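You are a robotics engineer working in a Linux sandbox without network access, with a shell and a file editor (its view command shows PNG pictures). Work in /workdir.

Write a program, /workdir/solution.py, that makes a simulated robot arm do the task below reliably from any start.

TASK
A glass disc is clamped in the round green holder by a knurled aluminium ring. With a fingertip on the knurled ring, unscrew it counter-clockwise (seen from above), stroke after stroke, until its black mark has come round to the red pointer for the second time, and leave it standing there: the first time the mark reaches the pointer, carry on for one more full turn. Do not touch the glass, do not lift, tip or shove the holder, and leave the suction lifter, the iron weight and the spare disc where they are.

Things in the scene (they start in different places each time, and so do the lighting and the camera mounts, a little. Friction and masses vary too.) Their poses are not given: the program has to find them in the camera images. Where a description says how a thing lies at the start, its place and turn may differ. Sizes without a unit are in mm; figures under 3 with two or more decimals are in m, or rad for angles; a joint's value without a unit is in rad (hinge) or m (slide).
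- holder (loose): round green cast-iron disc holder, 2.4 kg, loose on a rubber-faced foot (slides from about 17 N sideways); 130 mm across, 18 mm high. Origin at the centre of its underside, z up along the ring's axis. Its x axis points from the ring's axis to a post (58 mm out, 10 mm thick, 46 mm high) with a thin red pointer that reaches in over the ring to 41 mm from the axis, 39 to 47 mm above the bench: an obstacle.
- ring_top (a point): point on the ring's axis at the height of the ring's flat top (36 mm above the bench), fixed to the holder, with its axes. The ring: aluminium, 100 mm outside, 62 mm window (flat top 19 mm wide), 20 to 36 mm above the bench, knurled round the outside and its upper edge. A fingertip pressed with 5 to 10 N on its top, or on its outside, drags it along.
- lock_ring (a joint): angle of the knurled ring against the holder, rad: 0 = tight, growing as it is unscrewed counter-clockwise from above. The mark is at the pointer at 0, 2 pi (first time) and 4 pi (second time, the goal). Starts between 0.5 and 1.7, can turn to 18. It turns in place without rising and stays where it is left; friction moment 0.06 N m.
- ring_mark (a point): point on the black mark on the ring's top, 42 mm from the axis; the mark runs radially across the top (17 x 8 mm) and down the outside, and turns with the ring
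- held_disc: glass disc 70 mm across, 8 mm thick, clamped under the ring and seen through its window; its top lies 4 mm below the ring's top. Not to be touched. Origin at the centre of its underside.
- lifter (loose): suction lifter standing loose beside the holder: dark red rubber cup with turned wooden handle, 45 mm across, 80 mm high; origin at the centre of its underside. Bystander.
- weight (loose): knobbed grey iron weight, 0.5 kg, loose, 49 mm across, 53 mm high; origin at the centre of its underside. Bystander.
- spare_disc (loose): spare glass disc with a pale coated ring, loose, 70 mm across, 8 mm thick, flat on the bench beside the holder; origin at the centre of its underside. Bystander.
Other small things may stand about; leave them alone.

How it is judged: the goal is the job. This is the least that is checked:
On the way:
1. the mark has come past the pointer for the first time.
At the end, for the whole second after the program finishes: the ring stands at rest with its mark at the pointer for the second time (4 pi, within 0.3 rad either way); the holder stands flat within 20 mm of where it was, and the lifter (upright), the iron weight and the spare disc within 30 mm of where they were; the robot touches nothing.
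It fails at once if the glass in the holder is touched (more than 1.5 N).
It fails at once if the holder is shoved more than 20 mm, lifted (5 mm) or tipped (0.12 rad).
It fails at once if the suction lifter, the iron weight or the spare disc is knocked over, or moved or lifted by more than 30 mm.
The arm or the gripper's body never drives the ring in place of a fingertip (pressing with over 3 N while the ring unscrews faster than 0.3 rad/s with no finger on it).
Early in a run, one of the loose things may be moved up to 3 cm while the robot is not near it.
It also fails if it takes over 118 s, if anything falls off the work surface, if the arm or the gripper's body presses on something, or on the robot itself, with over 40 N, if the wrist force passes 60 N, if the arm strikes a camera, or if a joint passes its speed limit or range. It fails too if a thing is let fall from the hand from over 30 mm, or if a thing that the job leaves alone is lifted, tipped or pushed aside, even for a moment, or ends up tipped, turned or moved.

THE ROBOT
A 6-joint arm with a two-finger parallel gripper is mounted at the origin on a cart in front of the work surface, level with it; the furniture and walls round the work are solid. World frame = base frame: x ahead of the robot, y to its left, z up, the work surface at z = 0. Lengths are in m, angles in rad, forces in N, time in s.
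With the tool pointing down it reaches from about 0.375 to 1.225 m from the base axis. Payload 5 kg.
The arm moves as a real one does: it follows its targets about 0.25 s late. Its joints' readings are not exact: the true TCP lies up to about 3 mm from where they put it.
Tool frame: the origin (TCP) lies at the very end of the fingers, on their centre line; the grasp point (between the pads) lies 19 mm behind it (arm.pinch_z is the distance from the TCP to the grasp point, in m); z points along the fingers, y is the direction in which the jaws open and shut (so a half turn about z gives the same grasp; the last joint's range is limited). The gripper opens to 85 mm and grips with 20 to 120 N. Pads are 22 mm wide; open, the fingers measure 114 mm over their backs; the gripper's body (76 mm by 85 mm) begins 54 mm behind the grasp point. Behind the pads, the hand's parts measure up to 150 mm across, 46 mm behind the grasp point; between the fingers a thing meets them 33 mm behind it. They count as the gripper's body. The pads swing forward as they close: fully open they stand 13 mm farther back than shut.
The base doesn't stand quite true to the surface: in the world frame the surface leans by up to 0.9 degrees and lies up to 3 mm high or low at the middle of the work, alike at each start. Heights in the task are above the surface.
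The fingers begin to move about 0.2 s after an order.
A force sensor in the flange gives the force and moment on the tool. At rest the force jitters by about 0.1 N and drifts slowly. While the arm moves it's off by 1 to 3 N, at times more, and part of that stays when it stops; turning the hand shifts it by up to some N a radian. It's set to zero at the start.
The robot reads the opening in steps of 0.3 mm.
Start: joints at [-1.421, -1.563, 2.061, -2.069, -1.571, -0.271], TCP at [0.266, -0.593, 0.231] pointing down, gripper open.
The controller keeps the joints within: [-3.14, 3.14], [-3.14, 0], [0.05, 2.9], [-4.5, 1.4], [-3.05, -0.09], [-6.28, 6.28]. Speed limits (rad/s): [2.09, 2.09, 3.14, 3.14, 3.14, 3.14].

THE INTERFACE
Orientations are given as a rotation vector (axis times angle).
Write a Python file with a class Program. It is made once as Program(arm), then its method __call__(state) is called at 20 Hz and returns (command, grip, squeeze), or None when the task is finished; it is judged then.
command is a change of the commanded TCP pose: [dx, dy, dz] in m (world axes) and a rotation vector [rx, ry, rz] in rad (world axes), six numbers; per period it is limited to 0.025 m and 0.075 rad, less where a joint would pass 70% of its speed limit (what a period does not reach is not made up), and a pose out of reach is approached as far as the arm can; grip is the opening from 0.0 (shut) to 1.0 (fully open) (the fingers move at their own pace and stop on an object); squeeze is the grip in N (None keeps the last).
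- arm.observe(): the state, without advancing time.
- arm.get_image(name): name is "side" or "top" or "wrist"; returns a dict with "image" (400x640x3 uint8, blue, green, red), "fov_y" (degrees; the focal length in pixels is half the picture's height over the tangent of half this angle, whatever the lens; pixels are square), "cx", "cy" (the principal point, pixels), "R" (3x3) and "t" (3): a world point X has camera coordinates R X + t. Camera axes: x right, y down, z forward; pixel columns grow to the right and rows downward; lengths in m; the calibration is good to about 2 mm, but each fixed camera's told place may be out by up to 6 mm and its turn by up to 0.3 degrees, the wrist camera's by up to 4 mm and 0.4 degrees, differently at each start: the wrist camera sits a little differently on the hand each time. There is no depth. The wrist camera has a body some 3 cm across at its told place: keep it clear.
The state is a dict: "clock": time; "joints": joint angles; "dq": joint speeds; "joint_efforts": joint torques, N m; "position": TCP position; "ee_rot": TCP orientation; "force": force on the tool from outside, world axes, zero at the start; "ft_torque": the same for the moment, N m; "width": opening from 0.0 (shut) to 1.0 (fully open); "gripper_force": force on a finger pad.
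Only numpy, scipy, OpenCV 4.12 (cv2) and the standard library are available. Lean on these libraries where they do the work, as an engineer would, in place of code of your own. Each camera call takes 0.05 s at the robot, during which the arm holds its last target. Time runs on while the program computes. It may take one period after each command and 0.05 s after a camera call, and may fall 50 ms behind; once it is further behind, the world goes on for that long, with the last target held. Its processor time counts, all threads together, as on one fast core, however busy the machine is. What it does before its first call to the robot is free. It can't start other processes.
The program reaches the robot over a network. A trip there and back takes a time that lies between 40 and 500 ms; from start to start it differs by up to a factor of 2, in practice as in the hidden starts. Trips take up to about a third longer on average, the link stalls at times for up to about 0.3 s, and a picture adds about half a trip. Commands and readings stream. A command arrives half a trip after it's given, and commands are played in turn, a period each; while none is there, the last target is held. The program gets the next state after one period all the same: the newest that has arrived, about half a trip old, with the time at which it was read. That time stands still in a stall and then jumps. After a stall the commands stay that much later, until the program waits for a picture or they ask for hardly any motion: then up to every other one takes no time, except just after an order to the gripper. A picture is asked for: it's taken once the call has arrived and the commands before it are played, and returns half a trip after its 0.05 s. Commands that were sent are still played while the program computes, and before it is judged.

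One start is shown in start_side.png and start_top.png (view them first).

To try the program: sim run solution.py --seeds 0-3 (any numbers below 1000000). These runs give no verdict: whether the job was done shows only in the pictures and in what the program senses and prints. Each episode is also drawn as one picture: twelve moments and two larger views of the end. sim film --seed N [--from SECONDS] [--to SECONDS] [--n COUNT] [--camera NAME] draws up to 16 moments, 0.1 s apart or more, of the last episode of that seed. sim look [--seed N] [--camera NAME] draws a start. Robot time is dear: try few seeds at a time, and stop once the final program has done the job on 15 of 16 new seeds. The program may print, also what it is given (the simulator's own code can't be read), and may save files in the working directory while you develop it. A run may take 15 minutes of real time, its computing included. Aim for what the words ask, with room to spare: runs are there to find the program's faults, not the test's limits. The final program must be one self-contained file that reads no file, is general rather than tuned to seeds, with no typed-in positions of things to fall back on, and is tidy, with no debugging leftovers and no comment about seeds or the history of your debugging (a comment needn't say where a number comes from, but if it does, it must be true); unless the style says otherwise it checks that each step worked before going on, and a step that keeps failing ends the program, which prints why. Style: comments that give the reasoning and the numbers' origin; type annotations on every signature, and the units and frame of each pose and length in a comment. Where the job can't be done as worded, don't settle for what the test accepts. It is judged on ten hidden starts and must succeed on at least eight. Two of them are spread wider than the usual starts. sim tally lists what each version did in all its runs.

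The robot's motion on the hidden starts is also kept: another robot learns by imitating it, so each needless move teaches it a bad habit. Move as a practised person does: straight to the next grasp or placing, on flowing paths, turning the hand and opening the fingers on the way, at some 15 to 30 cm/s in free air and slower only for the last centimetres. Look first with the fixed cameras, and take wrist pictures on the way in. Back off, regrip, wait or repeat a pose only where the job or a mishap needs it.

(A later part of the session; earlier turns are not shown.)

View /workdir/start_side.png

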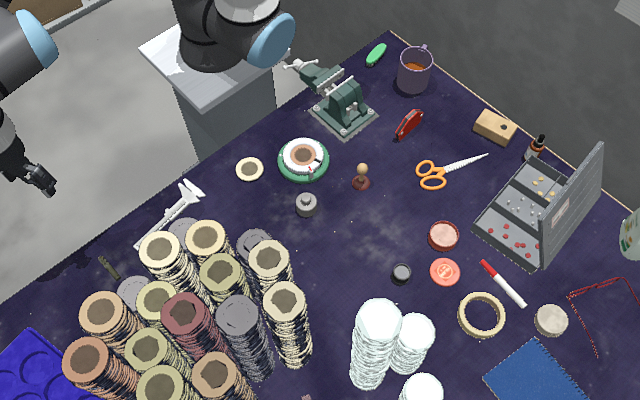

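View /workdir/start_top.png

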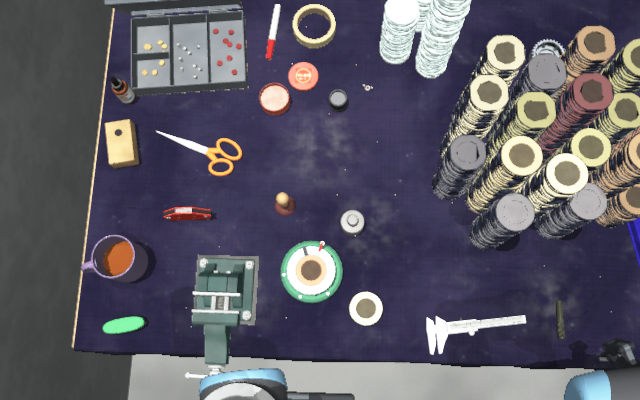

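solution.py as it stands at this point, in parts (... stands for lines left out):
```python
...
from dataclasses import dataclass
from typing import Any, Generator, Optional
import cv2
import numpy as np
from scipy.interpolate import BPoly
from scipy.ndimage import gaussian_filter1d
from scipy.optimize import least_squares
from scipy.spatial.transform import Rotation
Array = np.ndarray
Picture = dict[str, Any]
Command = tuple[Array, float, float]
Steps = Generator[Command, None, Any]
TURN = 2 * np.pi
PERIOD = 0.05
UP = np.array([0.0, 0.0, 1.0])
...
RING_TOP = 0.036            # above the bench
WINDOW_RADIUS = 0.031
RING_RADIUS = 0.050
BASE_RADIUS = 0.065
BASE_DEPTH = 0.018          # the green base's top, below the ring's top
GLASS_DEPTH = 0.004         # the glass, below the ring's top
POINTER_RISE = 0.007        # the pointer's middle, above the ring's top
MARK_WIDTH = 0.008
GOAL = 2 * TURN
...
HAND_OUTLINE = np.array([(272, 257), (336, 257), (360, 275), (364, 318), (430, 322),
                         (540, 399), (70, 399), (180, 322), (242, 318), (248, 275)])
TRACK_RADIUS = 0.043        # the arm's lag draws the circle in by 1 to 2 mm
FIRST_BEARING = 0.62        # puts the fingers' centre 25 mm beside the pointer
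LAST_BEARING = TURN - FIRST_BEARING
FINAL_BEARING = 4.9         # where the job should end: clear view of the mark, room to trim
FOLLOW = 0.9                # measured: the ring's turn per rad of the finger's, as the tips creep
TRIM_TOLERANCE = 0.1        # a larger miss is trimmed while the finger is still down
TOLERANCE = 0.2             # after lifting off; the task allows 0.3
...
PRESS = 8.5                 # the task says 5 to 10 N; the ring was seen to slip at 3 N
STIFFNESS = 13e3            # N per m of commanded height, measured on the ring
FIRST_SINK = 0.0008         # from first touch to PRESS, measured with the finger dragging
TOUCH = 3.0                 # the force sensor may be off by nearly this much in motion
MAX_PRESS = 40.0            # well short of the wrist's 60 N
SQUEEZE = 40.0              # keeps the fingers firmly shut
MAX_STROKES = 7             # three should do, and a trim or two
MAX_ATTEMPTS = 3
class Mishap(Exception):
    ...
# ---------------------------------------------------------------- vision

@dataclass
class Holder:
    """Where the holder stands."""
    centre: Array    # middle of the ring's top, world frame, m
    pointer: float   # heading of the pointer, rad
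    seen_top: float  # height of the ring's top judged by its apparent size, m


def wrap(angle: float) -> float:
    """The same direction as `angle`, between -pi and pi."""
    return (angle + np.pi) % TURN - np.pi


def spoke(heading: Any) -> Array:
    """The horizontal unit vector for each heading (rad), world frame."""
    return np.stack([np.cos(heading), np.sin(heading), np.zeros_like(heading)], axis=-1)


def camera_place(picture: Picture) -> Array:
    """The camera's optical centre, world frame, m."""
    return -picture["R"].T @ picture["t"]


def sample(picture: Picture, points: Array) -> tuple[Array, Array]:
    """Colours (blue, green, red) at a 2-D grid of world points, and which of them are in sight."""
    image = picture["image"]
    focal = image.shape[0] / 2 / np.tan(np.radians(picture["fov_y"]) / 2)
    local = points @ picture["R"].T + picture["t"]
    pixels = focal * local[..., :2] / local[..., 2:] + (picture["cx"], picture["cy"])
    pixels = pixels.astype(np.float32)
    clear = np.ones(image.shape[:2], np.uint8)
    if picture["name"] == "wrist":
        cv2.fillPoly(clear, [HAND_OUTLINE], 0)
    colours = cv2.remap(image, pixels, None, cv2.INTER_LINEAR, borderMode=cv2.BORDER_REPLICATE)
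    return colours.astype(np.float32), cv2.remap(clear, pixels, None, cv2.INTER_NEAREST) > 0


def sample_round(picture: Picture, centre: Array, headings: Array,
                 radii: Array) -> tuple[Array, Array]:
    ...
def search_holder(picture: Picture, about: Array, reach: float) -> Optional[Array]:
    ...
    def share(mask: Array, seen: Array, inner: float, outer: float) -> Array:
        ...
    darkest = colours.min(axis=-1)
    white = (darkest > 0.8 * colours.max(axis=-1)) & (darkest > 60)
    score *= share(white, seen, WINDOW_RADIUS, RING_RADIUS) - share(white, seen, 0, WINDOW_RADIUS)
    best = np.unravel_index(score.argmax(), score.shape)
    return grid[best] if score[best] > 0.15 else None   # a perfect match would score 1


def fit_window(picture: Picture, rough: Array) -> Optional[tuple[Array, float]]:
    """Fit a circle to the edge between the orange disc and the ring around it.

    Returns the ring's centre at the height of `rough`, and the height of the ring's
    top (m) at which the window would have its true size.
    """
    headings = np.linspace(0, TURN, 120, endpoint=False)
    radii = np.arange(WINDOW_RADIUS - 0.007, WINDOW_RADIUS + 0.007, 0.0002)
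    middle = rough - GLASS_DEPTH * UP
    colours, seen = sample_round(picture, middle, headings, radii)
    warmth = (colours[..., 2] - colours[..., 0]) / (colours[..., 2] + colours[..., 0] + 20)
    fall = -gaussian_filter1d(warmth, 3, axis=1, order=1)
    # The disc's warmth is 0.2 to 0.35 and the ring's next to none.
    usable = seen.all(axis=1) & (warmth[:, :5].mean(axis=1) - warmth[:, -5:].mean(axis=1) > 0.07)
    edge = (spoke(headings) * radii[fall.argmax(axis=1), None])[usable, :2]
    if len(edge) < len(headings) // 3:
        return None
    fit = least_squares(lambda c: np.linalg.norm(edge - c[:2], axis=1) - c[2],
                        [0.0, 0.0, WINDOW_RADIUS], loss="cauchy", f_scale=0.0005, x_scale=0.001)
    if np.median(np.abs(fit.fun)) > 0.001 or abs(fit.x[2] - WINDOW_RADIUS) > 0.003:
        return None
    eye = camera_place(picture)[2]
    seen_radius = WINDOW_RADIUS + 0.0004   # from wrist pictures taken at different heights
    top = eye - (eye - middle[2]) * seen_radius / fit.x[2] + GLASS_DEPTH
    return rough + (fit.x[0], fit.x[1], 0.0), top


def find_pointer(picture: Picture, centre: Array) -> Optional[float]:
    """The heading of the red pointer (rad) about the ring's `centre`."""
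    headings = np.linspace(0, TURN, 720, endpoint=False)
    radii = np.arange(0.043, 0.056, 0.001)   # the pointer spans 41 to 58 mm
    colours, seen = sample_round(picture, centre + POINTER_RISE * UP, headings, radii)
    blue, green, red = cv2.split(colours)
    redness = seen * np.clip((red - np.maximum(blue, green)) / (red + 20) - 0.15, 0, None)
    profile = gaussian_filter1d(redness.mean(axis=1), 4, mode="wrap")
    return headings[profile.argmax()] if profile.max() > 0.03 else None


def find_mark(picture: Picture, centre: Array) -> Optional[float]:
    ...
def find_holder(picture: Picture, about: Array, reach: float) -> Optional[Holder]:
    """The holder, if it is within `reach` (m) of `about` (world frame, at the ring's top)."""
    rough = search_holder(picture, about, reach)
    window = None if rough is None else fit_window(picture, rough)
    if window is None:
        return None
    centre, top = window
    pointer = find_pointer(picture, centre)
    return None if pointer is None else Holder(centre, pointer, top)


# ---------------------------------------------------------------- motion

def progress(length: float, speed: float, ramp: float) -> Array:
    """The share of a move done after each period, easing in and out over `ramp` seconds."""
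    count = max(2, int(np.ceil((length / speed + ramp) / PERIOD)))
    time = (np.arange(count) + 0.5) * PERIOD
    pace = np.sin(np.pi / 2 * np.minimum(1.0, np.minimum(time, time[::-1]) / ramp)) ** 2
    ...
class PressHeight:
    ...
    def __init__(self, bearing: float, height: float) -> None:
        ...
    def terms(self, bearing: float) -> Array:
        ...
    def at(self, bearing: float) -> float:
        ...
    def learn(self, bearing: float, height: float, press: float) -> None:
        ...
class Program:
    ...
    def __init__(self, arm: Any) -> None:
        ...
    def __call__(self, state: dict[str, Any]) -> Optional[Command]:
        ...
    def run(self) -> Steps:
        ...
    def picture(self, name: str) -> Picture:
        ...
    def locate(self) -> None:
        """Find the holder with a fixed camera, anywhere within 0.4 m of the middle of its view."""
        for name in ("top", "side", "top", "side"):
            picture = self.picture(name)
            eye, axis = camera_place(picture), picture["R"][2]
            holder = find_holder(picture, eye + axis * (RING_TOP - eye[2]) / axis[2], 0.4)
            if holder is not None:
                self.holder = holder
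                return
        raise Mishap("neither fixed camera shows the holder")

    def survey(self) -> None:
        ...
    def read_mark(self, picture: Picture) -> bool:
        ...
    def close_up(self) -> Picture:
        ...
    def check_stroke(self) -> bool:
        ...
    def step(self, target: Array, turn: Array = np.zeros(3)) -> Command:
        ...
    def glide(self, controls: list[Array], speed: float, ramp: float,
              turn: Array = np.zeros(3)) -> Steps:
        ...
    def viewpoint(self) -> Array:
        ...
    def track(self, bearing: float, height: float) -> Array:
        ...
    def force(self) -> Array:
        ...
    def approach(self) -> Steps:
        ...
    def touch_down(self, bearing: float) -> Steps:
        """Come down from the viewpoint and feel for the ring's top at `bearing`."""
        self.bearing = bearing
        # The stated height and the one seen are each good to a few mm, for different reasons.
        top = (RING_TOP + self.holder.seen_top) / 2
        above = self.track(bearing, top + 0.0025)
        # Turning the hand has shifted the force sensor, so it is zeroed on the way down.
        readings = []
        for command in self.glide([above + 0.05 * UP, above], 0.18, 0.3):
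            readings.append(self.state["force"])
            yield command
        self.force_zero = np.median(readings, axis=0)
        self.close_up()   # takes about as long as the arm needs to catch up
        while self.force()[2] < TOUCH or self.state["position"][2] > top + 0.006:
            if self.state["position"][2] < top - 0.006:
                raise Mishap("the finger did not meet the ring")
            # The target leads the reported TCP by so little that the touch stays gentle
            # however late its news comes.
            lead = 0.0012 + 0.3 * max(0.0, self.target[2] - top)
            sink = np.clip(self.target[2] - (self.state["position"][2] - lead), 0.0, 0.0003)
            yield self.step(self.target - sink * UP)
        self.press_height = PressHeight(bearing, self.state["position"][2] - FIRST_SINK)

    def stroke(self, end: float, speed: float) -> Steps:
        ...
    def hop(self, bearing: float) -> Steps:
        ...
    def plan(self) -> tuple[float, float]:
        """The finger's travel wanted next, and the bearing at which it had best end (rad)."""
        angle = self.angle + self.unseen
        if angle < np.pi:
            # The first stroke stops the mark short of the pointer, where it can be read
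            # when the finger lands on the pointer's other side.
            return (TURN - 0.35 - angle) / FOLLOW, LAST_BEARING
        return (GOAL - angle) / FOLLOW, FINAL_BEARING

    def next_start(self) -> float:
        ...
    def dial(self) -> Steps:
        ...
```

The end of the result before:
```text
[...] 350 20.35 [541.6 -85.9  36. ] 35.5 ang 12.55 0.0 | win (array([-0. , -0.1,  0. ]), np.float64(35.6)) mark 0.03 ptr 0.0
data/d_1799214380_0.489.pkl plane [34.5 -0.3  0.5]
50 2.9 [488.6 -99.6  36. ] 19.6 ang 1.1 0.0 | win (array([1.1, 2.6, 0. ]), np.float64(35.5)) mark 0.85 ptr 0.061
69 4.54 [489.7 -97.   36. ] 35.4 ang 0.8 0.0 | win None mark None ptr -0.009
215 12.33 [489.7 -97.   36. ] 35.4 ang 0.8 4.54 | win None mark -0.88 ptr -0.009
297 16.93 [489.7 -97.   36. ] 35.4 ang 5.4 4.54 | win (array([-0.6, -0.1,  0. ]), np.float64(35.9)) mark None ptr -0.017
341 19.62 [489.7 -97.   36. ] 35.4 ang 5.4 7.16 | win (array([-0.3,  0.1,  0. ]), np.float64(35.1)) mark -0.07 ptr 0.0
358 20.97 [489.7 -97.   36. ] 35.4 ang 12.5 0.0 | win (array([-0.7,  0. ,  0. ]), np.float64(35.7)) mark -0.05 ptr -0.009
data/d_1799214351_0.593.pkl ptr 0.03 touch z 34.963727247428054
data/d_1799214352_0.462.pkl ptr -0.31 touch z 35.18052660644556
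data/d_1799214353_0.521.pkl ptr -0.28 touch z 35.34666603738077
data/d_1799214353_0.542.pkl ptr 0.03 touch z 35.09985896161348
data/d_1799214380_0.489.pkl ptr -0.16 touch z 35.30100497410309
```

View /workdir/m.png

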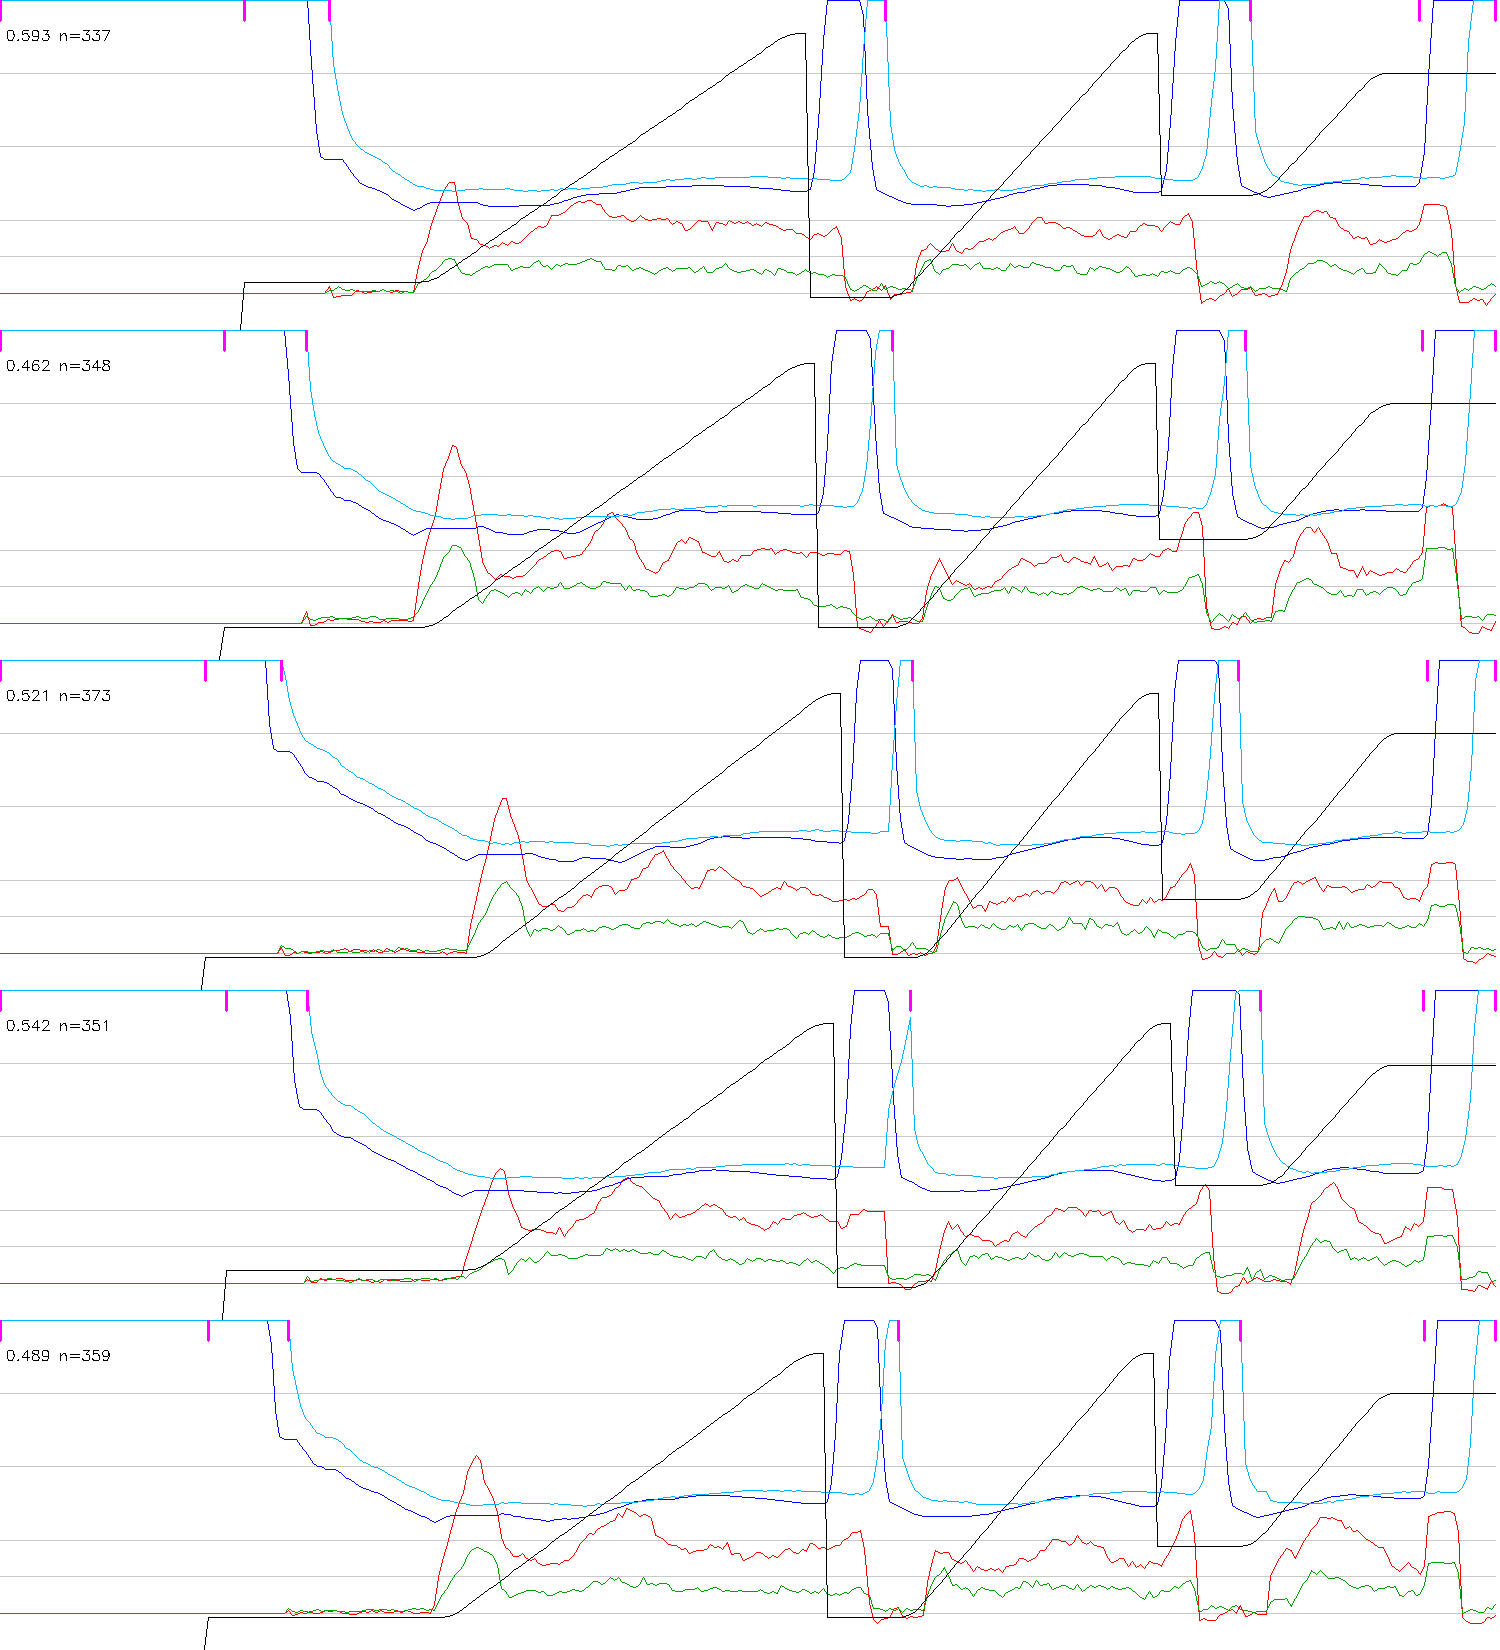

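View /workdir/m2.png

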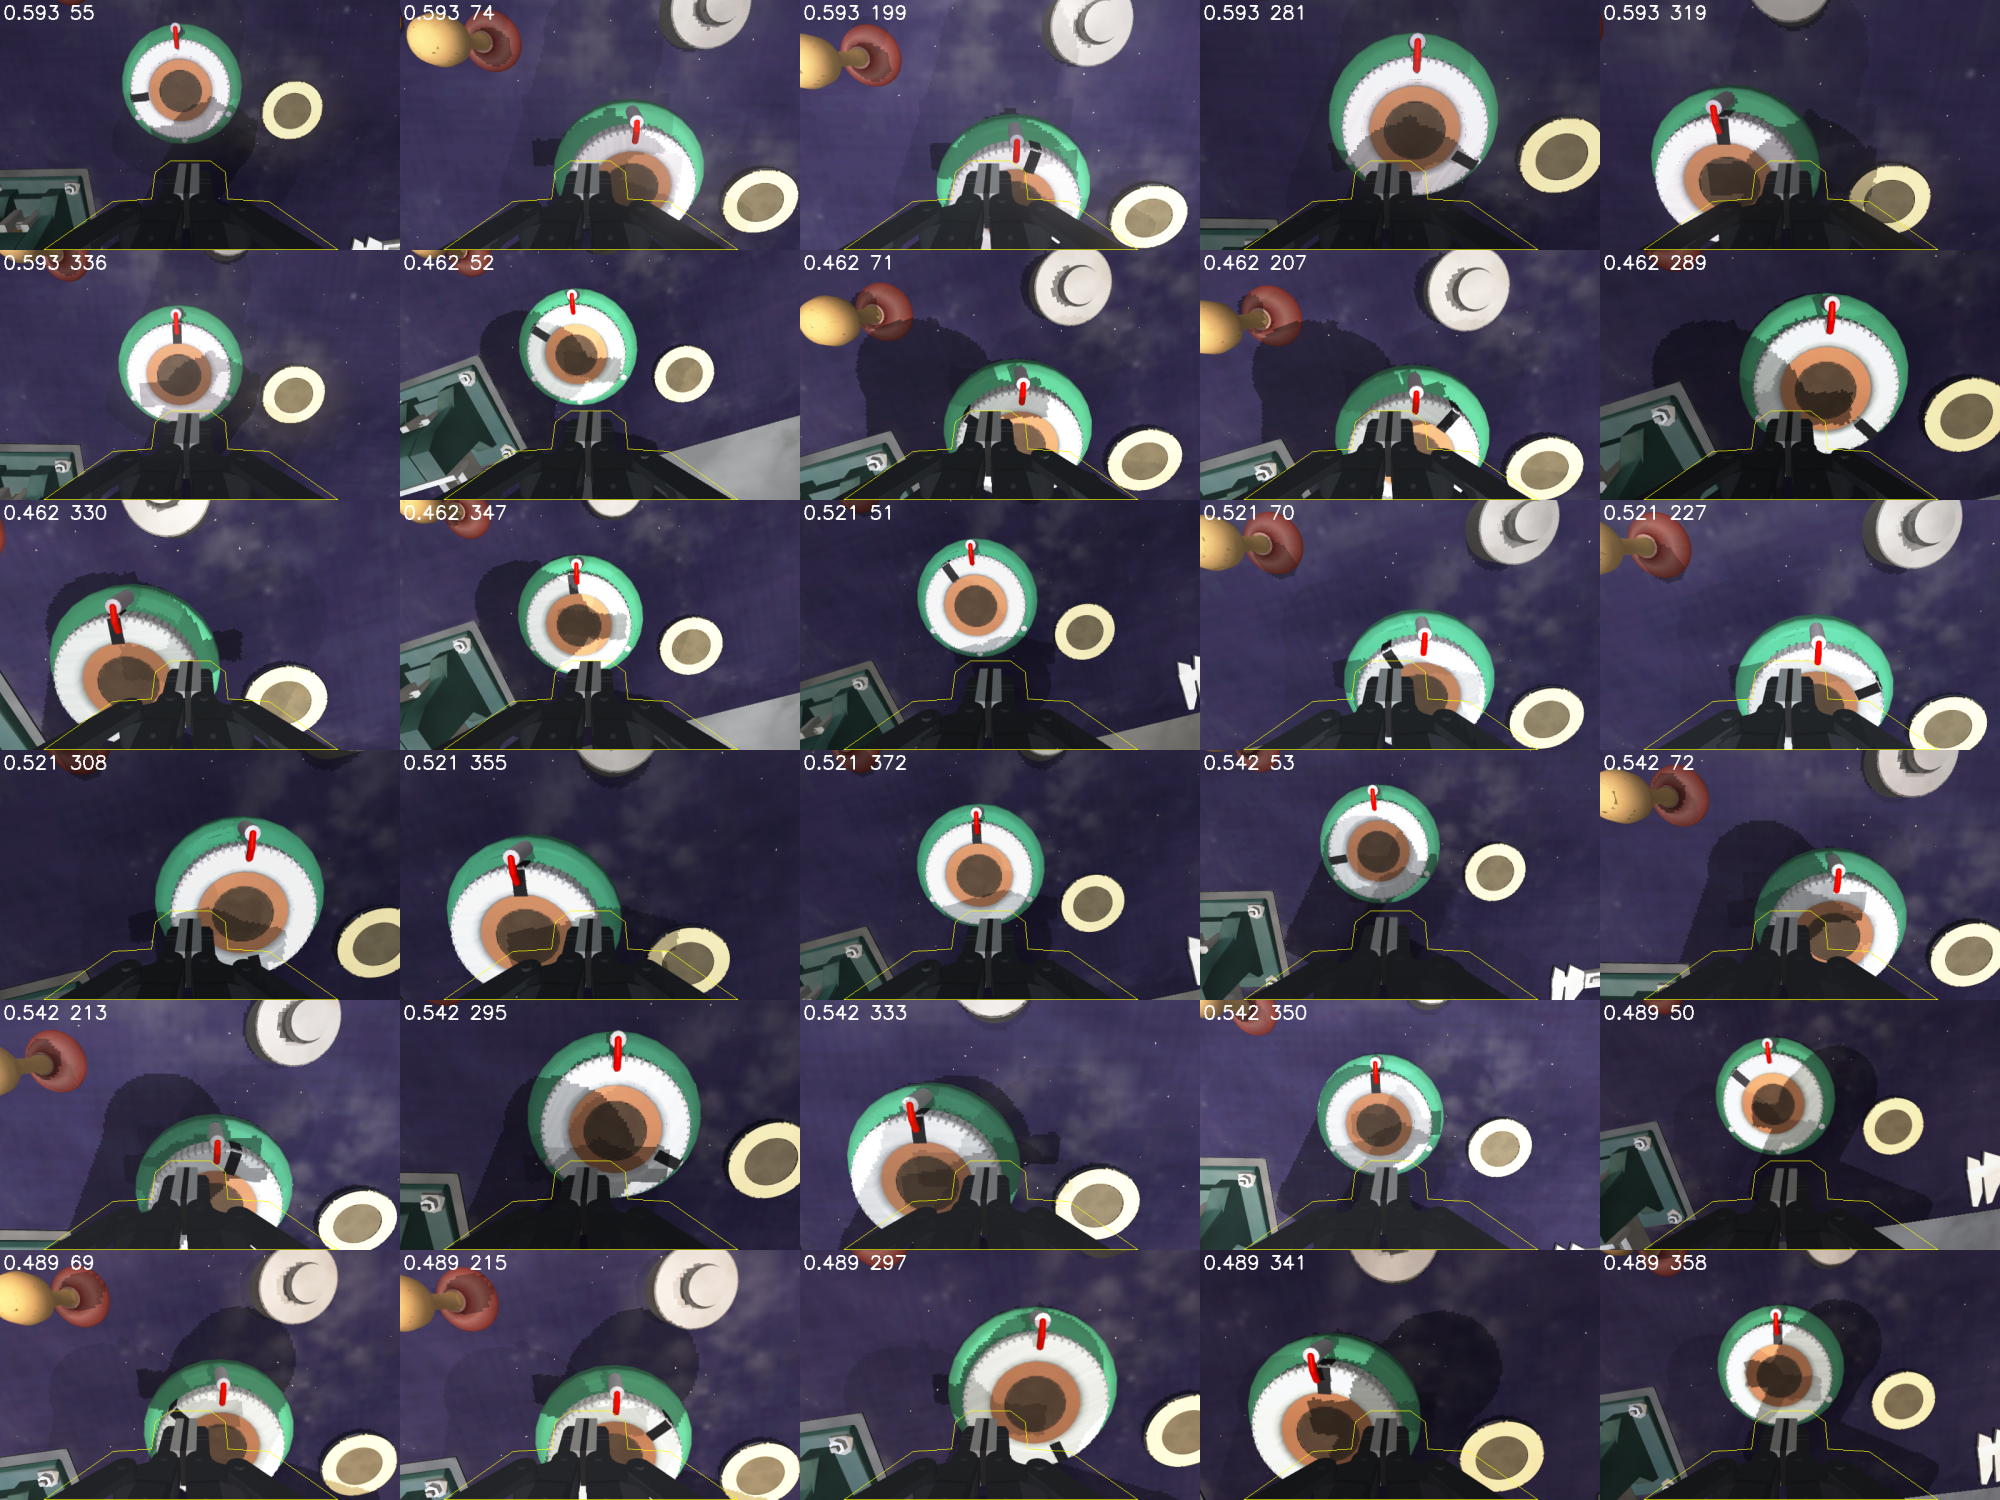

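```bash
cd /workdir; python3 - <<'E'
s=open('solution.py').read()
def rep(a,b):
    global s
    assert s.count(a)==1,a
    s=s.replace(a,b)
def between(a,b,new):
    global s
    i=s.index(a); j=s.index(b,i) if b else len(s)
    s=s[:i]+new+s[j:]
rep("    seen_top: float  # height of the ring's top judged by its apparent size, m\n","")
between("def fit_window","    headings = np.linspace(0, TURN, 120",'''def fit_window(picture: Picture, rough: Array) -> Optional[Array]:
    """Refine the `rough` centre (world frame, m) by fitting a circle to the ring's window.

    The window's edge is where the glass's orange coating meets the grey of the ring.
    """
''')
rep('''    middle = rough - GLASS_DEPTH * UP
    colours, seen = sample_round(picture, middle, headings, radii)''','''    colours, seen = sample_round(picture, rough - GLASS_DEPTH * UP, headings, radii)''')
between("    eye = camera_place(picture)[2]","def find_pointer","    return rough + (fit.x[0], fit.x[1], 0.0)\n\n\n")
between("    window = None if rough","# ---------------------------------------------------------------- motion",'''    centre = None if rough is None else fit_window(picture, rough)
    pointer = None if centre is None else find_pointer(picture, centre)
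    return None if pointer is None else Holder(centre, pointer)


''')
between("def camera_place","def sample(","")
rep('eye, axis = camera_place(picture), picture["R"][2]','eye, axis = -picture["R"].T @ picture["t"], picture["R"][2]')
between("        # The stated height and the one seen","        # Turning the hand has",'''        above = self.track(bearing, RING_TOP + 0.003)   # the bench may lie 3 mm high
''')
between("        while self.force()[2] < TOUCH","        self.press_height = Press",'''        while True:
            height = self.state["position"][2]
            # Higher up, a force can only be the sensor's error in motion.
            if self.force()[2] > TOUCH and height < RING_TOP + 0.006:
                break
            if height < RING_TOP - 0.006:   # bench and arm are each good to 3 mm
                raise Mishap("the finger did not meet the ring")
            # The target leads the reported TCP by so little that the touch stays gentle
            # however late its news comes.
            lead = 0.001 + 0.3 * max(0.0, self.target[2] - RING_TOP)
            sink = np.clip(self.target[2] - (height - lead), 0.0, 0.0003)
            yield self.step(self.target - sink * UP)
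''')
rep('PressHeight(bearing, self.state["position"][2] - FIRST_SINK)','PressHeight(bearing, height - FIRST_SINK)')
rep("TURN - 0.35 - angle","TURN - 0.45 - angle")
open('solution.py','w').write(s)
E
cat > t3.py <<'E'
import pickle,glob,os
from solution import *
for f in glob.glob('data/d_*'):
    log,pics=pickle.load(open(f,'rb')); h=pics[-1][2]
    P=np.array([l[0]['position'] for l in log])-h['centre']; P=Rotation.from_euler('z',-h['pointer']).apply(P)*1000
    P=np.array([np.interp(np.arange(0,len(P)-1,.2),np.arange(len(P)),P[:,k]) for k in range(3)]).T
    def gap(x0,hw,top): return np.linalg.norm(np.maximum(0,np.c_[x0-(P[:,0]+11),abs(P[:,1])-9-hw,P[:,2]+1-top]),axis=1)[60*5:].min().round(1)
    print(f,'gap to pointer',gap(41,2.5,11),'post',gap(53,5,11))
c=pickle.load(open(sorted(glob.glob('data/p0*'))[0],'rb'))['top']; bad=0
for f in sorted(glob.glob('pics/look_*.png'),key=os.path.getmtime)[-30:]:
    p=dict(c,image=cv2.imread(f),name='top'); eye,axis=-p['R'].T@p['t'],p['R'][2]
    h=find_holder(p,eye+axis*(RING_TOP-eye[2])/axis[2],.4); print(h and (h.centre[:2].round(2).tolist(),round(float(wrap(h.pointer)),2)),end=' ')
E
python3 t3.py; cat solution.py; awk 'length>100' solution.py
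```

```text
data/d_1799214353_0.542.pkl gap to pointer 0.0 post 8.3
data/d_1799214351_0.593.pkl gap to pointer 2.0 post 9.8
data/d_1799214352_0.462.pkl gap to pointer 0.5 post 9.5
data/d_1799214380_0.489.pkl gap to pointer 0.0 post 9.2
data/d_1799214353_0.521.pkl gap to pointer 0.0 post 9.3
([0.51, -0.03], -0.09) ([0.47, -0.13], -0.51) ([0.46, -0.12], -0.25) ([0.56, -0.15], -0.11) ([0.48, -0.16], 0.47) ([0.63, -0.14], -0.15) ([0.54, -0.15], -0.38) ([0.57, -0.19], 0.14) ([0.42, -0.12], -0.48) ([0.55, -0.08], -0.17) ([0.5, -0.2], 0.03) ([0.48, -0.11], -0.31) ([0.46, -0.08], 0.24) ([0.54, -0.03], -0.3) ([0.43, -0.11], -0.03) ([0.52, -0.16], -0.1) ([0.56, -0.07], 0.6) ([0.53, -0.1], 0.12) ([0.44, -0.15], -0.6) ([0.44, -0.18], -0.13) ([0.47, -0.13], -0.09) ([0.54, -0.14], 0.15) ([0.51, -0.1], 0.17) ([0.47, -0.14], -0.5) ([0.58, -0.16], -0.1) ([0.47, -0.17], 0.46) ([0.53, -0.2], -0.11) ([0.47, -0.11], 0.19) ([0.51, -0.15], 0.12) ([0.46, -0.15], -0.05) """Unscrew a disc holder's knurled ring with a fingertip until its mark stands at 4 pi.

The hand points down with its fingers shut and keeps one heading, like a finger
in a telephone dial. It presses on the ring's top, drags it round from one side of
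the pointer to the other, hops back and does so again. The wrist camera reads the
mark between strokes and at the end, so it is the ring that is counted, not the finger.

Units are m, rad, N and s. Points are in the world frame unless a comment says
otherwise. A "bearing" is an angle about the ring's axis, counter-clockwise from
the pointer; a "heading" is the same but from the world's x axis.
"""
from dataclasses import dataclass
from typing import Any, Generator, Optional

import cv2
import numpy as np
from scipy.interpolate import BPoly
from scipy.ndimage import gaussian_filter1d
from scipy.optimize import least_squares
from scipy.spatial.transform import Rotation

Array = np.ndarray
Picture = dict[str, Any]
Command = tuple[Array, float, float]
Steps = Generator[Command, None, Any]

TURN = 2 * np.pi
PERIOD = 0.05
UP = np.array([0.0, 0.0, 1.0])

# The holder, from the task's description: radii about its axis, heights in m.
RING_TOP = 0.036            # above the bench
WINDOW_RADIUS = 0.031
RING_RADIUS = 0.050
BASE_RADIUS = 0.065
BASE_DEPTH = 0.018          # the green base's top, below the ring's top
GLASS_DEPTH = 0.004         # the glass, below the ring's top
POINTER_RISE = 0.007        # the pointer's middle, above the ring's top
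MARK_WIDTH = 0.008
GOAL = 2 * TURN

# The outline of the shut hand in the wrist picture (column, row), read off pictures
# and widened by the 15 pixels or so that the camera's loose mount can shift it.
HAND_OUTLINE = np.array([(272, 257), (336, 257), (360, 275), (364, 318), (430, 322),
                         (540, 399), (70, 399), (180, 322), (242, 318), (248, 275)])


# Strokes. The shut fingertips measure about 22 x 10 mm and press flat, so they rest
# on the ring even when some mm off their track and cannot reach down to the glass.
TRACK_RADIUS = 0.043        # the arm's lag draws the circle in by 1 to 2 mm
FIRST_BEARING = 0.62        # puts the fingers' centre 25 mm beside the pointer
LAST_BEARING = TURN - FIRST_BEARING
FINAL_BEARING = 4.9         # where the job should end: clear view of the mark, room to trim
FOLLOW = 0.9                # measured: the ring's turn per rad of the finger's, as the tips creep
TRIM_TOLERANCE = 0.1        # a larger miss is trimmed while the finger is still down
TOLERANCE = 0.2             # after lifting off; the task allows 0.3

# Pressing.
PRESS = 8.5                 # the task says 5 to 10 N; the ring was seen to slip at 3 N
STIFFNESS = 13e3            # N per m of commanded height, measured on the ring
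FIRST_SINK = 0.0008         # from first touch to PRESS, measured with the finger dragging
TOUCH = 3.0                 # the force sensor may be off by nearly this much in motion
MAX_PRESS = 40.0            # well short of the wrist's 60 N

SQUEEZE = 40.0              # keeps the fingers firmly shut
MAX_STROKES = 7             # three should do, and a trim or two
MAX_ATTEMPTS = 3


class Mishap(Exception):
    """A step did not work; the text says why."""


# ---------------------------------------------------------------- vision

@dataclass
class Holder:
    """Where the holder stands."""
    centre: Array    # middle of the ring's top, world frame, m
    pointer: float   # heading of the pointer, rad


def wrap(angle: float) -> float:
    """The same direction as `angle`, between -pi and pi."""
    return (angle + np.pi) % TURN - np.pi


def spoke(heading: Any) -> Array:
    """The horizontal unit vector for each heading (rad), world frame."""
    return np.stack([np.cos(heading), np.sin(heading), np.zeros_like(heading)], axis=-1)


def sample(picture: Picture, points: Array) -> tuple[Array, Array]:
    """Colours (blue, green, red) at a 2-D grid of world points, and which of them are in sight."""
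    image = picture["image"]
    focal = image.shape[0] / 2 / np.tan(np.radians(picture["fov_y"]) / 2)
    local = points @ picture["R"].T + picture["t"]
    pixels = focal * local[..., :2] / local[..., 2:] + (picture["cx"], picture["cy"])
    pixels = pixels.astype(np.float32)
    clear = np.ones(image.shape[:2], np.uint8)
    if picture["name"] == "wrist":
        cv2.fillPoly(clear, [HAND_OUTLINE], 0)
    colours = cv2.remap(image, pixels, None, cv2.INTER_LINEAR, borderMode=cv2.BORDER_REPLICATE)
    return colours.astype(np.float32), cv2.remap(clear, pixels, None, cv2.INTER_NEAREST) > 0


def sample_round(picture: Picture, centre: Array, headings: Array,
                 radii: Array) -> tuple[Array, Array]:
    """`sample` on a level polar grid about `centre`: a row per heading, a column per radius."""
    return sample(picture, centre + spoke(headings)[:, None] * radii[:, None])


def search_holder(picture: Picture, about: Array, reach: float) -> Optional[Array]:
    """The ring's centre, roughly, within `reach` (m) of `about` and at its height.

    The holder is the only thing that shows a white annulus with a green one around
    it. Each is matched in a plan view of the picture drawn at its own height.
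    """
    cell = 0.002   # about a pixel of the fixed cameras
    offsets = np.arange(-reach - BASE_RADIUS, reach + BASE_RADIUS, cell)
    x, y = np.meshgrid(offsets, offsets)
    grid = about + np.stack([x, y, np.zeros_like(x)], axis=-1)
    half = round(BASE_RADIUS / cell)
    radius = cell * np.hypot(*np.mgrid[-half:half + 1, -half:half + 1])

    def share(mask: Array, seen: Array, inner: float, outer: float) -> Array:
        """For every cell, the share that `mask` fills of the visible annulus about it."""
        kernel = ((radius >= inner) & (radius <= outer)).astype(np.float32)
        filled, visible = (cv2.filter2D(layer.astype(np.float32), -1, kernel / kernel.sum(),
                                        borderType=cv2.BORDER_CONSTANT)
                           for layer in (mask & seen, seen))
        return filled / np.maximum(visible, 0.3)   # a mere sliver proves nothing

    # Colours are judged by ratios, which shadows and exposure hardly change.
    colours, seen = sample(picture, grid - BASE_DEPTH * UP)
    blue, green, red = cv2.split(colours)
    score = share((green > 1.2 * red) & (green > 1.08 * blue), seen, RING_RADIUS + cell, BASE_RADIUS)
    colours, seen = sample(picture, grid)
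    darkest = colours.min(axis=-1)
    white = (darkest > 0.8 * colours.max(axis=-1)) & (darkest > 60)
    score *= share(white, seen, WINDOW_RADIUS, RING_RADIUS) - share(white, seen, 0, WINDOW_RADIUS)
    best = np.unravel_index(score.argmax(), score.shape)
    return grid[best] if score[best] > 0.15 else None   # a perfect match would score 1


def fit_window(picture: Picture, rough: Array) -> Optional[Array]:
    """Refine the `rough` centre (world frame, m) by fitting a circle to the ring's window.

    The window's edge is where the glass's orange coating meets the grey of the ring.
    """
    headings = np.linspace(0, TURN, 120, endpoint=False)
    radii = np.arange(WINDOW_RADIUS - 0.007, WINDOW_RADIUS + 0.007, 0.0002)
    colours, seen = sample_round(picture, rough - GLASS_DEPTH * UP, headings, radii)
    warmth = (colours[..., 2] - colours[..., 0]) / (colours[..., 2] + colours[..., 0] + 20)
    fall = -gaussian_filter1d(warmth, 3, axis=1, order=1)
    # The disc's warmth is 0.2 to 0.35 and the ring's next to none.
    usable = seen.all(axis=1) & (warmth[:, :5].mean(axis=1) - warmth[:, -5:].mean(axis=1) > 0.07)
    edge = (spoke(headings) * radii[fall.argmax(axis=1), None])[usable, :2]
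    if len(edge) < len(headings) // 3:
        return None
    fit = least_squares(lambda c: np.linalg.norm(edge - c[:2], axis=1) - c[2],
                        [0.0, 0.0, WINDOW_RADIUS], loss="cauchy", f_scale=0.0005, x_scale=0.001)
    if np.median(np.abs(fit.fun)) > 0.001 or abs(fit.x[2] - WINDOW_RADIUS) > 0.003:
        return None
    return rough + (fit.x[0], fit.x[1], 0.0)


def find_pointer(picture: Picture, centre: Array) -> Optional[float]:
    """The heading of the red pointer (rad) about the ring's `centre`."""
    headings = np.linspace(0, TURN, 720, endpoint=False)
    radii = np.arange(0.043, 0.056, 0.001)   # the pointer spans 41 to 58 mm
    colours, seen = sample_round(picture, centre + POINTER_RISE * UP, headings, radii)
    blue, green, red = cv2.split(colours)
    redness = seen * np.clip((red - np.maximum(blue, green)) / (red + 20) - 0.15, 0, None)
    profile = gaussian_filter1d(redness.mean(axis=1), 4, mode="wrap")
    return headings[profile.argmax()] if profile.max() > 0.03 else None


def find_mark(picture: Picture, centre: Array) -> Optional[float]:
    """The heading of the black mark (rad): a dark bar with bright ring on both sides.

    In the red channel the pointer is nearly as bright as the ring, so the mark can
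    be told even where it lies under it. The edge of a shadow has one bright side only.
    """
    headings = np.linspace(0, TURN, 720, endpoint=False)
    radii = np.arange(0.035, 0.0455, 0.001)   # clear of the ring's rim and knurling
    colours, seen = sample_round(picture, centre, headings, radii)
    brightness = np.log(colours[..., 2] + 10).mean(axis=1)
    width = round(MARK_WIDTH / radii.mean() / headings[1])   # in headings
    bar = gaussian_filter1d(brightness, width / 4, mode="wrap")
    contrast = np.minimum(np.roll(bar, width), np.roll(bar, -width)) - bar
    seen = seen.all(axis=1)
    contrast *= seen & np.roll(seen, width) & np.roll(seen, -width)
    return headings[contrast.argmax()] if contrast.max() > 0.5 else None


def find_holder(picture: Picture, about: Array, reach: float) -> Optional[Holder]:
    """The holder, if it is within `reach` (m) of `about` (world frame, at the ring's top)."""
    rough = search_holder(picture, about, reach)
    centre = None if rough is None else fit_window(picture, rough)
    pointer = None if centre is None else find_pointer(picture, centre)
    return None if pointer is None else Holder(centre, pointer)


# ---------------------------------------------------------------- motion

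def progress(length: float, speed: float, ramp: float) -> Array:
    """The share of a move done after each period, easing in and out over `ramp` seconds."""
    count = max(2, int(np.ceil((length / speed + ramp) / PERIOD)))
    time = (np.arange(count) + 0.5) * PERIOD
    pace = np.sin(np.pi / 2 * np.minimum(1.0, np.minimum(time, time[::-1]) / ramp)) ** 2
    return np.cumsum(pace) / pace.sum()


class PressHeight:
    """The commanded height that presses with PRESS at each bearing, learnt by a Kalman filter.

    A force is reported about 0.6 s after the command that caused it, and the bench's
    lean alone is worth over 10 N in half a turn. Plain force feedback would come too late,
    so the readings only refine this model, and the finger is steered by the model. The
    lean, and the arm's yielding to the drag, both vary as a sine of the bearing.
    """

    def __init__(self, bearing: float, height: float) -> None:
        """Start level, from one `height` (world frame, m) found at `bearing`."""
        self.origin = bearing
        self.weights = np.array([height, 0.0, 0.0])
        # A lean of 0.9 degrees is 0.7 mm at the track's radius.
        self.covariance = np.diag([0.0003, 0.0005, 0.0005]) ** 2

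    def terms(self, bearing: float) -> Array:
        """What the weights are multiplied by at `bearing`."""
        return np.array([1.0, np.sin(bearing - self.origin), 1 - np.cos(bearing - self.origin)])

    def at(self, bearing: float) -> float:
        """The height to command (world frame, m) at `bearing`."""
        return self.terms(bearing) @ self.weights

    def learn(self, bearing: float, height: float, press: float) -> None:
        """Take in that commanding `height` (world frame, m) at `bearing` gave `press` (N)."""
        terms = self.terms(bearing)
        self.covariance[0, 0] += 0.00003 ** 2   # lets it follow what is not a sine
        noise = 3.0 / STIFFNESS                 # the sensor's error in motion, as a height
        gain = self.covariance @ terms / (terms @ self.covariance @ terms + noise ** 2)
        self.weights += gain * (height + (press - PRESS) / STIFFNESS - self.at(bearing))
        self.covariance -= np.outer(gain, terms @ self.covariance)


class Program:
    """The job, written as a generator that yields one command per period."""

    holder: Holder
    press_height: PressHeight
    heading: float       # of the tool's x axis, the side on which the wrist camera sits, rad
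    force_zero: Array    # the force sensor's reading in free air, world axes, N

    def __init__(self, arm: Any) -> None:
        self.arm = arm
        self.state = arm.observe()
        self.fresh = False   # whether `state` is a new reading; it repeats in a stall
        self.target = np.array(self.state["position"])   # commanded TCP, world frame, m
        self.bearing = 0.0   # of the target while at the ring, rad
        self.angle = 1.1     # the ring's as last seen, rad; it starts between 0.5 and 1.7
        self.unseen = 0.0    # how far the ring should have turned since then, rad
        self.steps = self.run()

    def __call__(self, state: dict[str, Any]) -> Optional[Command]:
        self.fresh = state["clock"] > self.state["clock"]
        self.state = state
        return next(self.steps, None)

    def run(self) -> Steps:
        """Go to the holder, dial, and check from above; try again only after a mishap."""
        try:
            yield from self.approach()
            self.survey()
            for _ in range(MAX_ATTEMPTS):
                try:
                    yield from self.dial()
                except Mishap as mishap:
                    print(f"Lifting off to look again: {mishap}.")
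                yield from self.glide([self.target + 0.06 * UP, self.viewpoint()], 0.2, 0.3)
                self.survey()
                if abs(GOAL - self.angle) < TOLERANCE:
                    print(f"Done: the ring stands {self.angle - GOAL:+.3f} rad from 4 pi.")
                    return
            raise Mishap(f"after {MAX_ATTEMPTS} attempts the ring is at {self.angle:.2f} rad")
        except Mishap as mishap:
            print(f"Giving up: {mishap}.")

    # ------------------------------------------------------------ looking

    def picture(self, name: str) -> Picture:
        """A picture that knows which camera took it."""
        return dict(self.arm.get_image(name), name=name)

    def locate(self) -> None:
        """Find the holder with a fixed camera, anywhere within 0.4 m of the middle of its view."""
        for name in ("top", "side", "top", "side"):
            picture = self.picture(name)
            eye, axis = -picture["R"].T @ picture["t"], picture["R"][2]
            holder = find_holder(picture, eye + axis * (RING_TOP - eye[2]) / axis[2], 0.4)
            if holder is not None:
                self.holder = holder
                return
        raise Mishap("neither fixed camera shows the holder")

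    def survey(self) -> None:
        """Measure the holder and the mark from the viewpoint. The holder may have been moved."""
        for _ in range(3):
            picture = self.picture("wrist")
            holder = find_holder(picture, self.holder.centre, 0.06)
            if holder is not None:
                self.holder = holder
                if self.read_mark(picture):
                    return
        raise Mishap("the wrist camera does not show the holder and its mark")

    def read_mark(self, picture: Picture) -> bool:
        """Update the ring's angle from a wrist picture; False if the mark is not seen.

        The ring can fall behind the finger but hardly run ahead of it. So whole turns are
        counted in a window that ends just past the expected angle and reaches back by
        more than a whole stroke.
        """
        mark = find_mark(picture, self.holder.centre)
        if mark is None:
            return False
        middle = self.angle + max(self.unseen / 2, self.unseen - 2.2)
        self.angle = middle + wrap(mark - self.holder.pointer - middle)
        self.unseen = 0.0
        return True

    def close_up(self) -> Picture:
        """A wrist picture from at the ring, checked for the holder being where it was."""
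        picture = self.picture("wrist")
        centre = search_holder(picture, self.holder.centre, 0.04)
        if centre is None or np.linalg.norm(centre - self.holder.centre) > 0.008:
            raise Mishap("the holder is not where it was")
        return picture

    def check_stroke(self) -> bool:
        """See that the ring has followed the finger; False if the hand hides the mark."""
        expected = self.angle + self.unseen
        if not self.read_mark(self.close_up()):
            return False
        print(f"The ring is at {self.angle:.2f} rad; {expected:.2f} was expected.")
        if abs(self.angle - expected) > 1.5:
            raise Mishap("the ring did not follow the finger")
        return True

    # ------------------------------------------------------------ moving

    def step(self, target: Array, turn: Array = np.zeros(3)) -> Command:
        """The command to `target` (world frame, m), turning by a rotation vector, fingers shut."""
        move, self.target = target - self.target, target
        return np.r_[move, turn], 0.0, SQUEEZE

    def glide(self, controls: list[Array], speed: float, ramp: float,
              turn: Array = np.zeros(3)) -> Steps:
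        """Follow the Bezier curve from here by `controls` (world frame, m) at `speed` (m/s)."""
        curve = BPoly(np.array([self.target, *controls])[:, None], [0, 1])
        knots = np.linspace(0, 1, 100)
        arc = np.r_[0, np.cumsum(np.linalg.norm(np.diff(curve(knots), axis=0), axis=1))]
        shares = progress(arc[-1], speed, ramp)
        for share, gain in zip(shares, np.diff(shares, prepend=0.0)):
            yield self.step(curve(np.interp(share * arc[-1], arc, knots)), gain * turn)

    def viewpoint(self) -> Array:
        """The TCP (world frame, m) from which the wrist camera sees the whole ring."""
        return self.holder.centre - 0.02 * spoke(self.heading) + 0.09 * UP

    def track(self, bearing: float, height: float) -> Array:
        """The point (world frame, m) over the finger's track at `bearing` and `height` (m)."""
        point = self.holder.centre + TRACK_RADIUS * spoke(self.holder.pointer + bearing)
        return np.r_[point[:2], height]

    def force(self) -> Array:
        """The contact force on the finger, world axes, N."""
        return self.state["force"] - self.force_zero

    def approach(self) -> Steps:
        """Swing to the viewpoint, shutting the fingers and turning the hand on the way."""
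        self.locate()
        # The camera goes on the pointer's side, where the hand does not hide the pointer,
        # but never far round sideways, where it would stick out towards tall clutter.
        self.heading = float(np.clip(wrap(self.holder.pointer), -0.45, 0.45))
        down = Rotation.from_euler("xz", [np.pi, self.heading])
        turn = (down * Rotation.from_rotvec(self.state["ee_rot"]).inv()).as_rotvec()
        # The bench carries stacks higher than the hand, so the path stays high and bows
        # in towards the base, nearly as far as the arm can draw in (0.375 m).
        middle = (self.target + self.viewpoint())[:2]
        bow = np.r_[0.44 * middle / np.linalg.norm(middle), self.target[2]]
        yield from self.glide([bow, self.viewpoint()], 0.28, 0.5, turn)

    def touch_down(self, bearing: float) -> Steps:
        """Come down from the viewpoint and feel for the ring's top at `bearing`."""
        self.bearing = bearing
        above = self.track(bearing, RING_TOP + 0.003)   # the bench may lie 3 mm high
        # Turning the hand has shifted the force sensor, so it is zeroed on the way down.
        readings = []
        for command in self.glide([above + 0.05 * UP, above], 0.18, 0.3):
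            readings.append(self.state["force"])
            yield command
        self.force_zero = np.median(readings, axis=0)
        self.close_up()   # takes about as long as the arm needs to catch up
        while True:
            height = self.state["position"][2]
            # Higher up, a force can only be the sensor's error in motion.
            if self.force()[2] > TOUCH and height < RING_TOP + 0.006:
                break
            if height < RING_TOP - 0.006:   # bench and arm are each good to 3 mm
                raise Mishap("the finger did not meet the ring")
            # The target leads the reported TCP by so little that the touch stays gentle
            # however late its news comes.
            lead = 0.001 + 0.3 * max(0.0, self.target[2] - RING_TOP)
            sink = np.clip(self.target[2] - (height - lead), 0.0, 0.0003)
            yield self.step(self.target - sink * UP)
        self.press_height = PressHeight(bearing, height - FIRST_SINK)

    def stroke(self, end: float, speed: float) -> Steps:
        """Drag the ring until the finger is at bearing `end`, at up to `speed` (rad/s)."""
        start = self.bearing
        bearings, heights = [], []   # as commanded so far
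        presses = []                 # as felt so far
        for share in progress(abs(end - start), speed, 0.4):
            tcp, force = self.state["position"], self.force()
            # The holder slides from 17 N sideways, later when it is pressed down.
            if force[2] > MAX_PRESS or np.hypot(*force[:2]) > 13 + 0.5 * force[2]:
                raise Mishap(f"the finger met a force of {np.linalg.norm(force):.0f} N")
            # The bearing at which a force was read tells which command caused it,
            # whatever the network's delay. Readings still from the hop are left out.
            x, y, _ = tcp - self.holder.centre
            reached = (np.arctan2(y, x) - self.holder.pointer) % TURN
            landed = tcp[2] < self.press_height.at(reached) + 0.002
            if self.fresh and landed and start + 0.05 < reached < self.bearing:
                self.press_height.learn(reached, np.interp(reached, bearings, heights), force[2])
                presses.append(force[2])
            bearing = start + share * (end - start)
            self.unseen += FOLLOW * (bearing - self.bearing)
            self.bearing = bearing
            # 2 mm/s is enough to follow the lean and lets the press build up smoothly.
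            rise = np.clip(self.press_height.at(bearing) - self.target[2], -0.0001, 0.0001)
            bearings.append(bearing)
            heights.append(self.target[2] + rise)
            yield self.step(self.track(bearing, heights[-1]))
        # A short trim is over before its forces are reported; the camera checks that one.
        if end - start > 2.0 and (not presses or np.median(presses) < TOUCH):
            raise Mishap("the finger did not keep pressing on the ring")

    def hop(self, bearing: float) -> Steps:
        """Lift off, pass both above the pointer and inside its tip, and land at `bearing`."""
        self.bearing = bearing
        # The finger lands lightly and steeply, so that it does not scrub at the holder.
        landing = self.track(bearing, self.press_height.at(bearing) + 0.0005)
        controls = [end + inward * (self.holder.centre - end) + 0.036 * UP
                    for end, inward in ((self.target, 0.55), (landing, 0.1))]
        yield from self.glide([*controls, landing], 0.16, 0.3)

    # ------------------------------------------------------------ dialling

    def plan(self) -> tuple[float, float]:
        """The finger's travel wanted next, and the bearing at which it had best end (rad)."""
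        angle = self.angle + self.unseen
        if angle < np.pi:
            # The first stroke stops the mark short of the pointer, where it can be read
            # when the finger lands on the pointer's other side.
            return (TURN - 0.45 - angle) / FOLLOW, LAST_BEARING
        return (GOAL - angle) / FOLLOW, FINAL_BEARING

    def next_start(self) -> float:
        """The bearing (rad) at which the next stroke begins."""
        travel, end = self.plan()
        return float(np.clip(end - travel, FIRST_BEARING, LAST_BEARING))

    def dial(self) -> Steps:
        """Stroke after stroke until the mark is seen at its goal; the finger is left down."""
        yield from self.touch_down(self.next_start())
        for count in range(MAX_STROKES):
            travel, _ = self.plan()
            end = np.clip(self.bearing + travel, FIRST_BEARING, LAST_BEARING)
            # The first stroke is slower, as the ring's lean is still being learnt.
            yield from self.stroke(end, 1.9 if count else 1.2)
            if abs(GOAL - self.angle - self.unseen) > TRIM_TOLERANCE:
                yield from self.hop(self.next_start())
                # If the hand hides the mark here, the steady press vouches for the stroke
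                # until the next reading.
                self.check_stroke()
                continue
            for _ in range(5):   # the arm is 0.25 s behind its target
                yield self.step(self.target)
            if not self.check_stroke():
                raise Mishap("the mark is not in sight near the pointer")
            if abs(GOAL - self.angle) < TRIM_TOLERANCE:
                return
        raise Mishap(f"{MAX_STROKES} strokes did not bring the mark to its goal")
    score = share((green > 1.2 * red) & (green > 1.08 * blue), seen, RING_RADIUS + cell, BASE_RADIUS)
```

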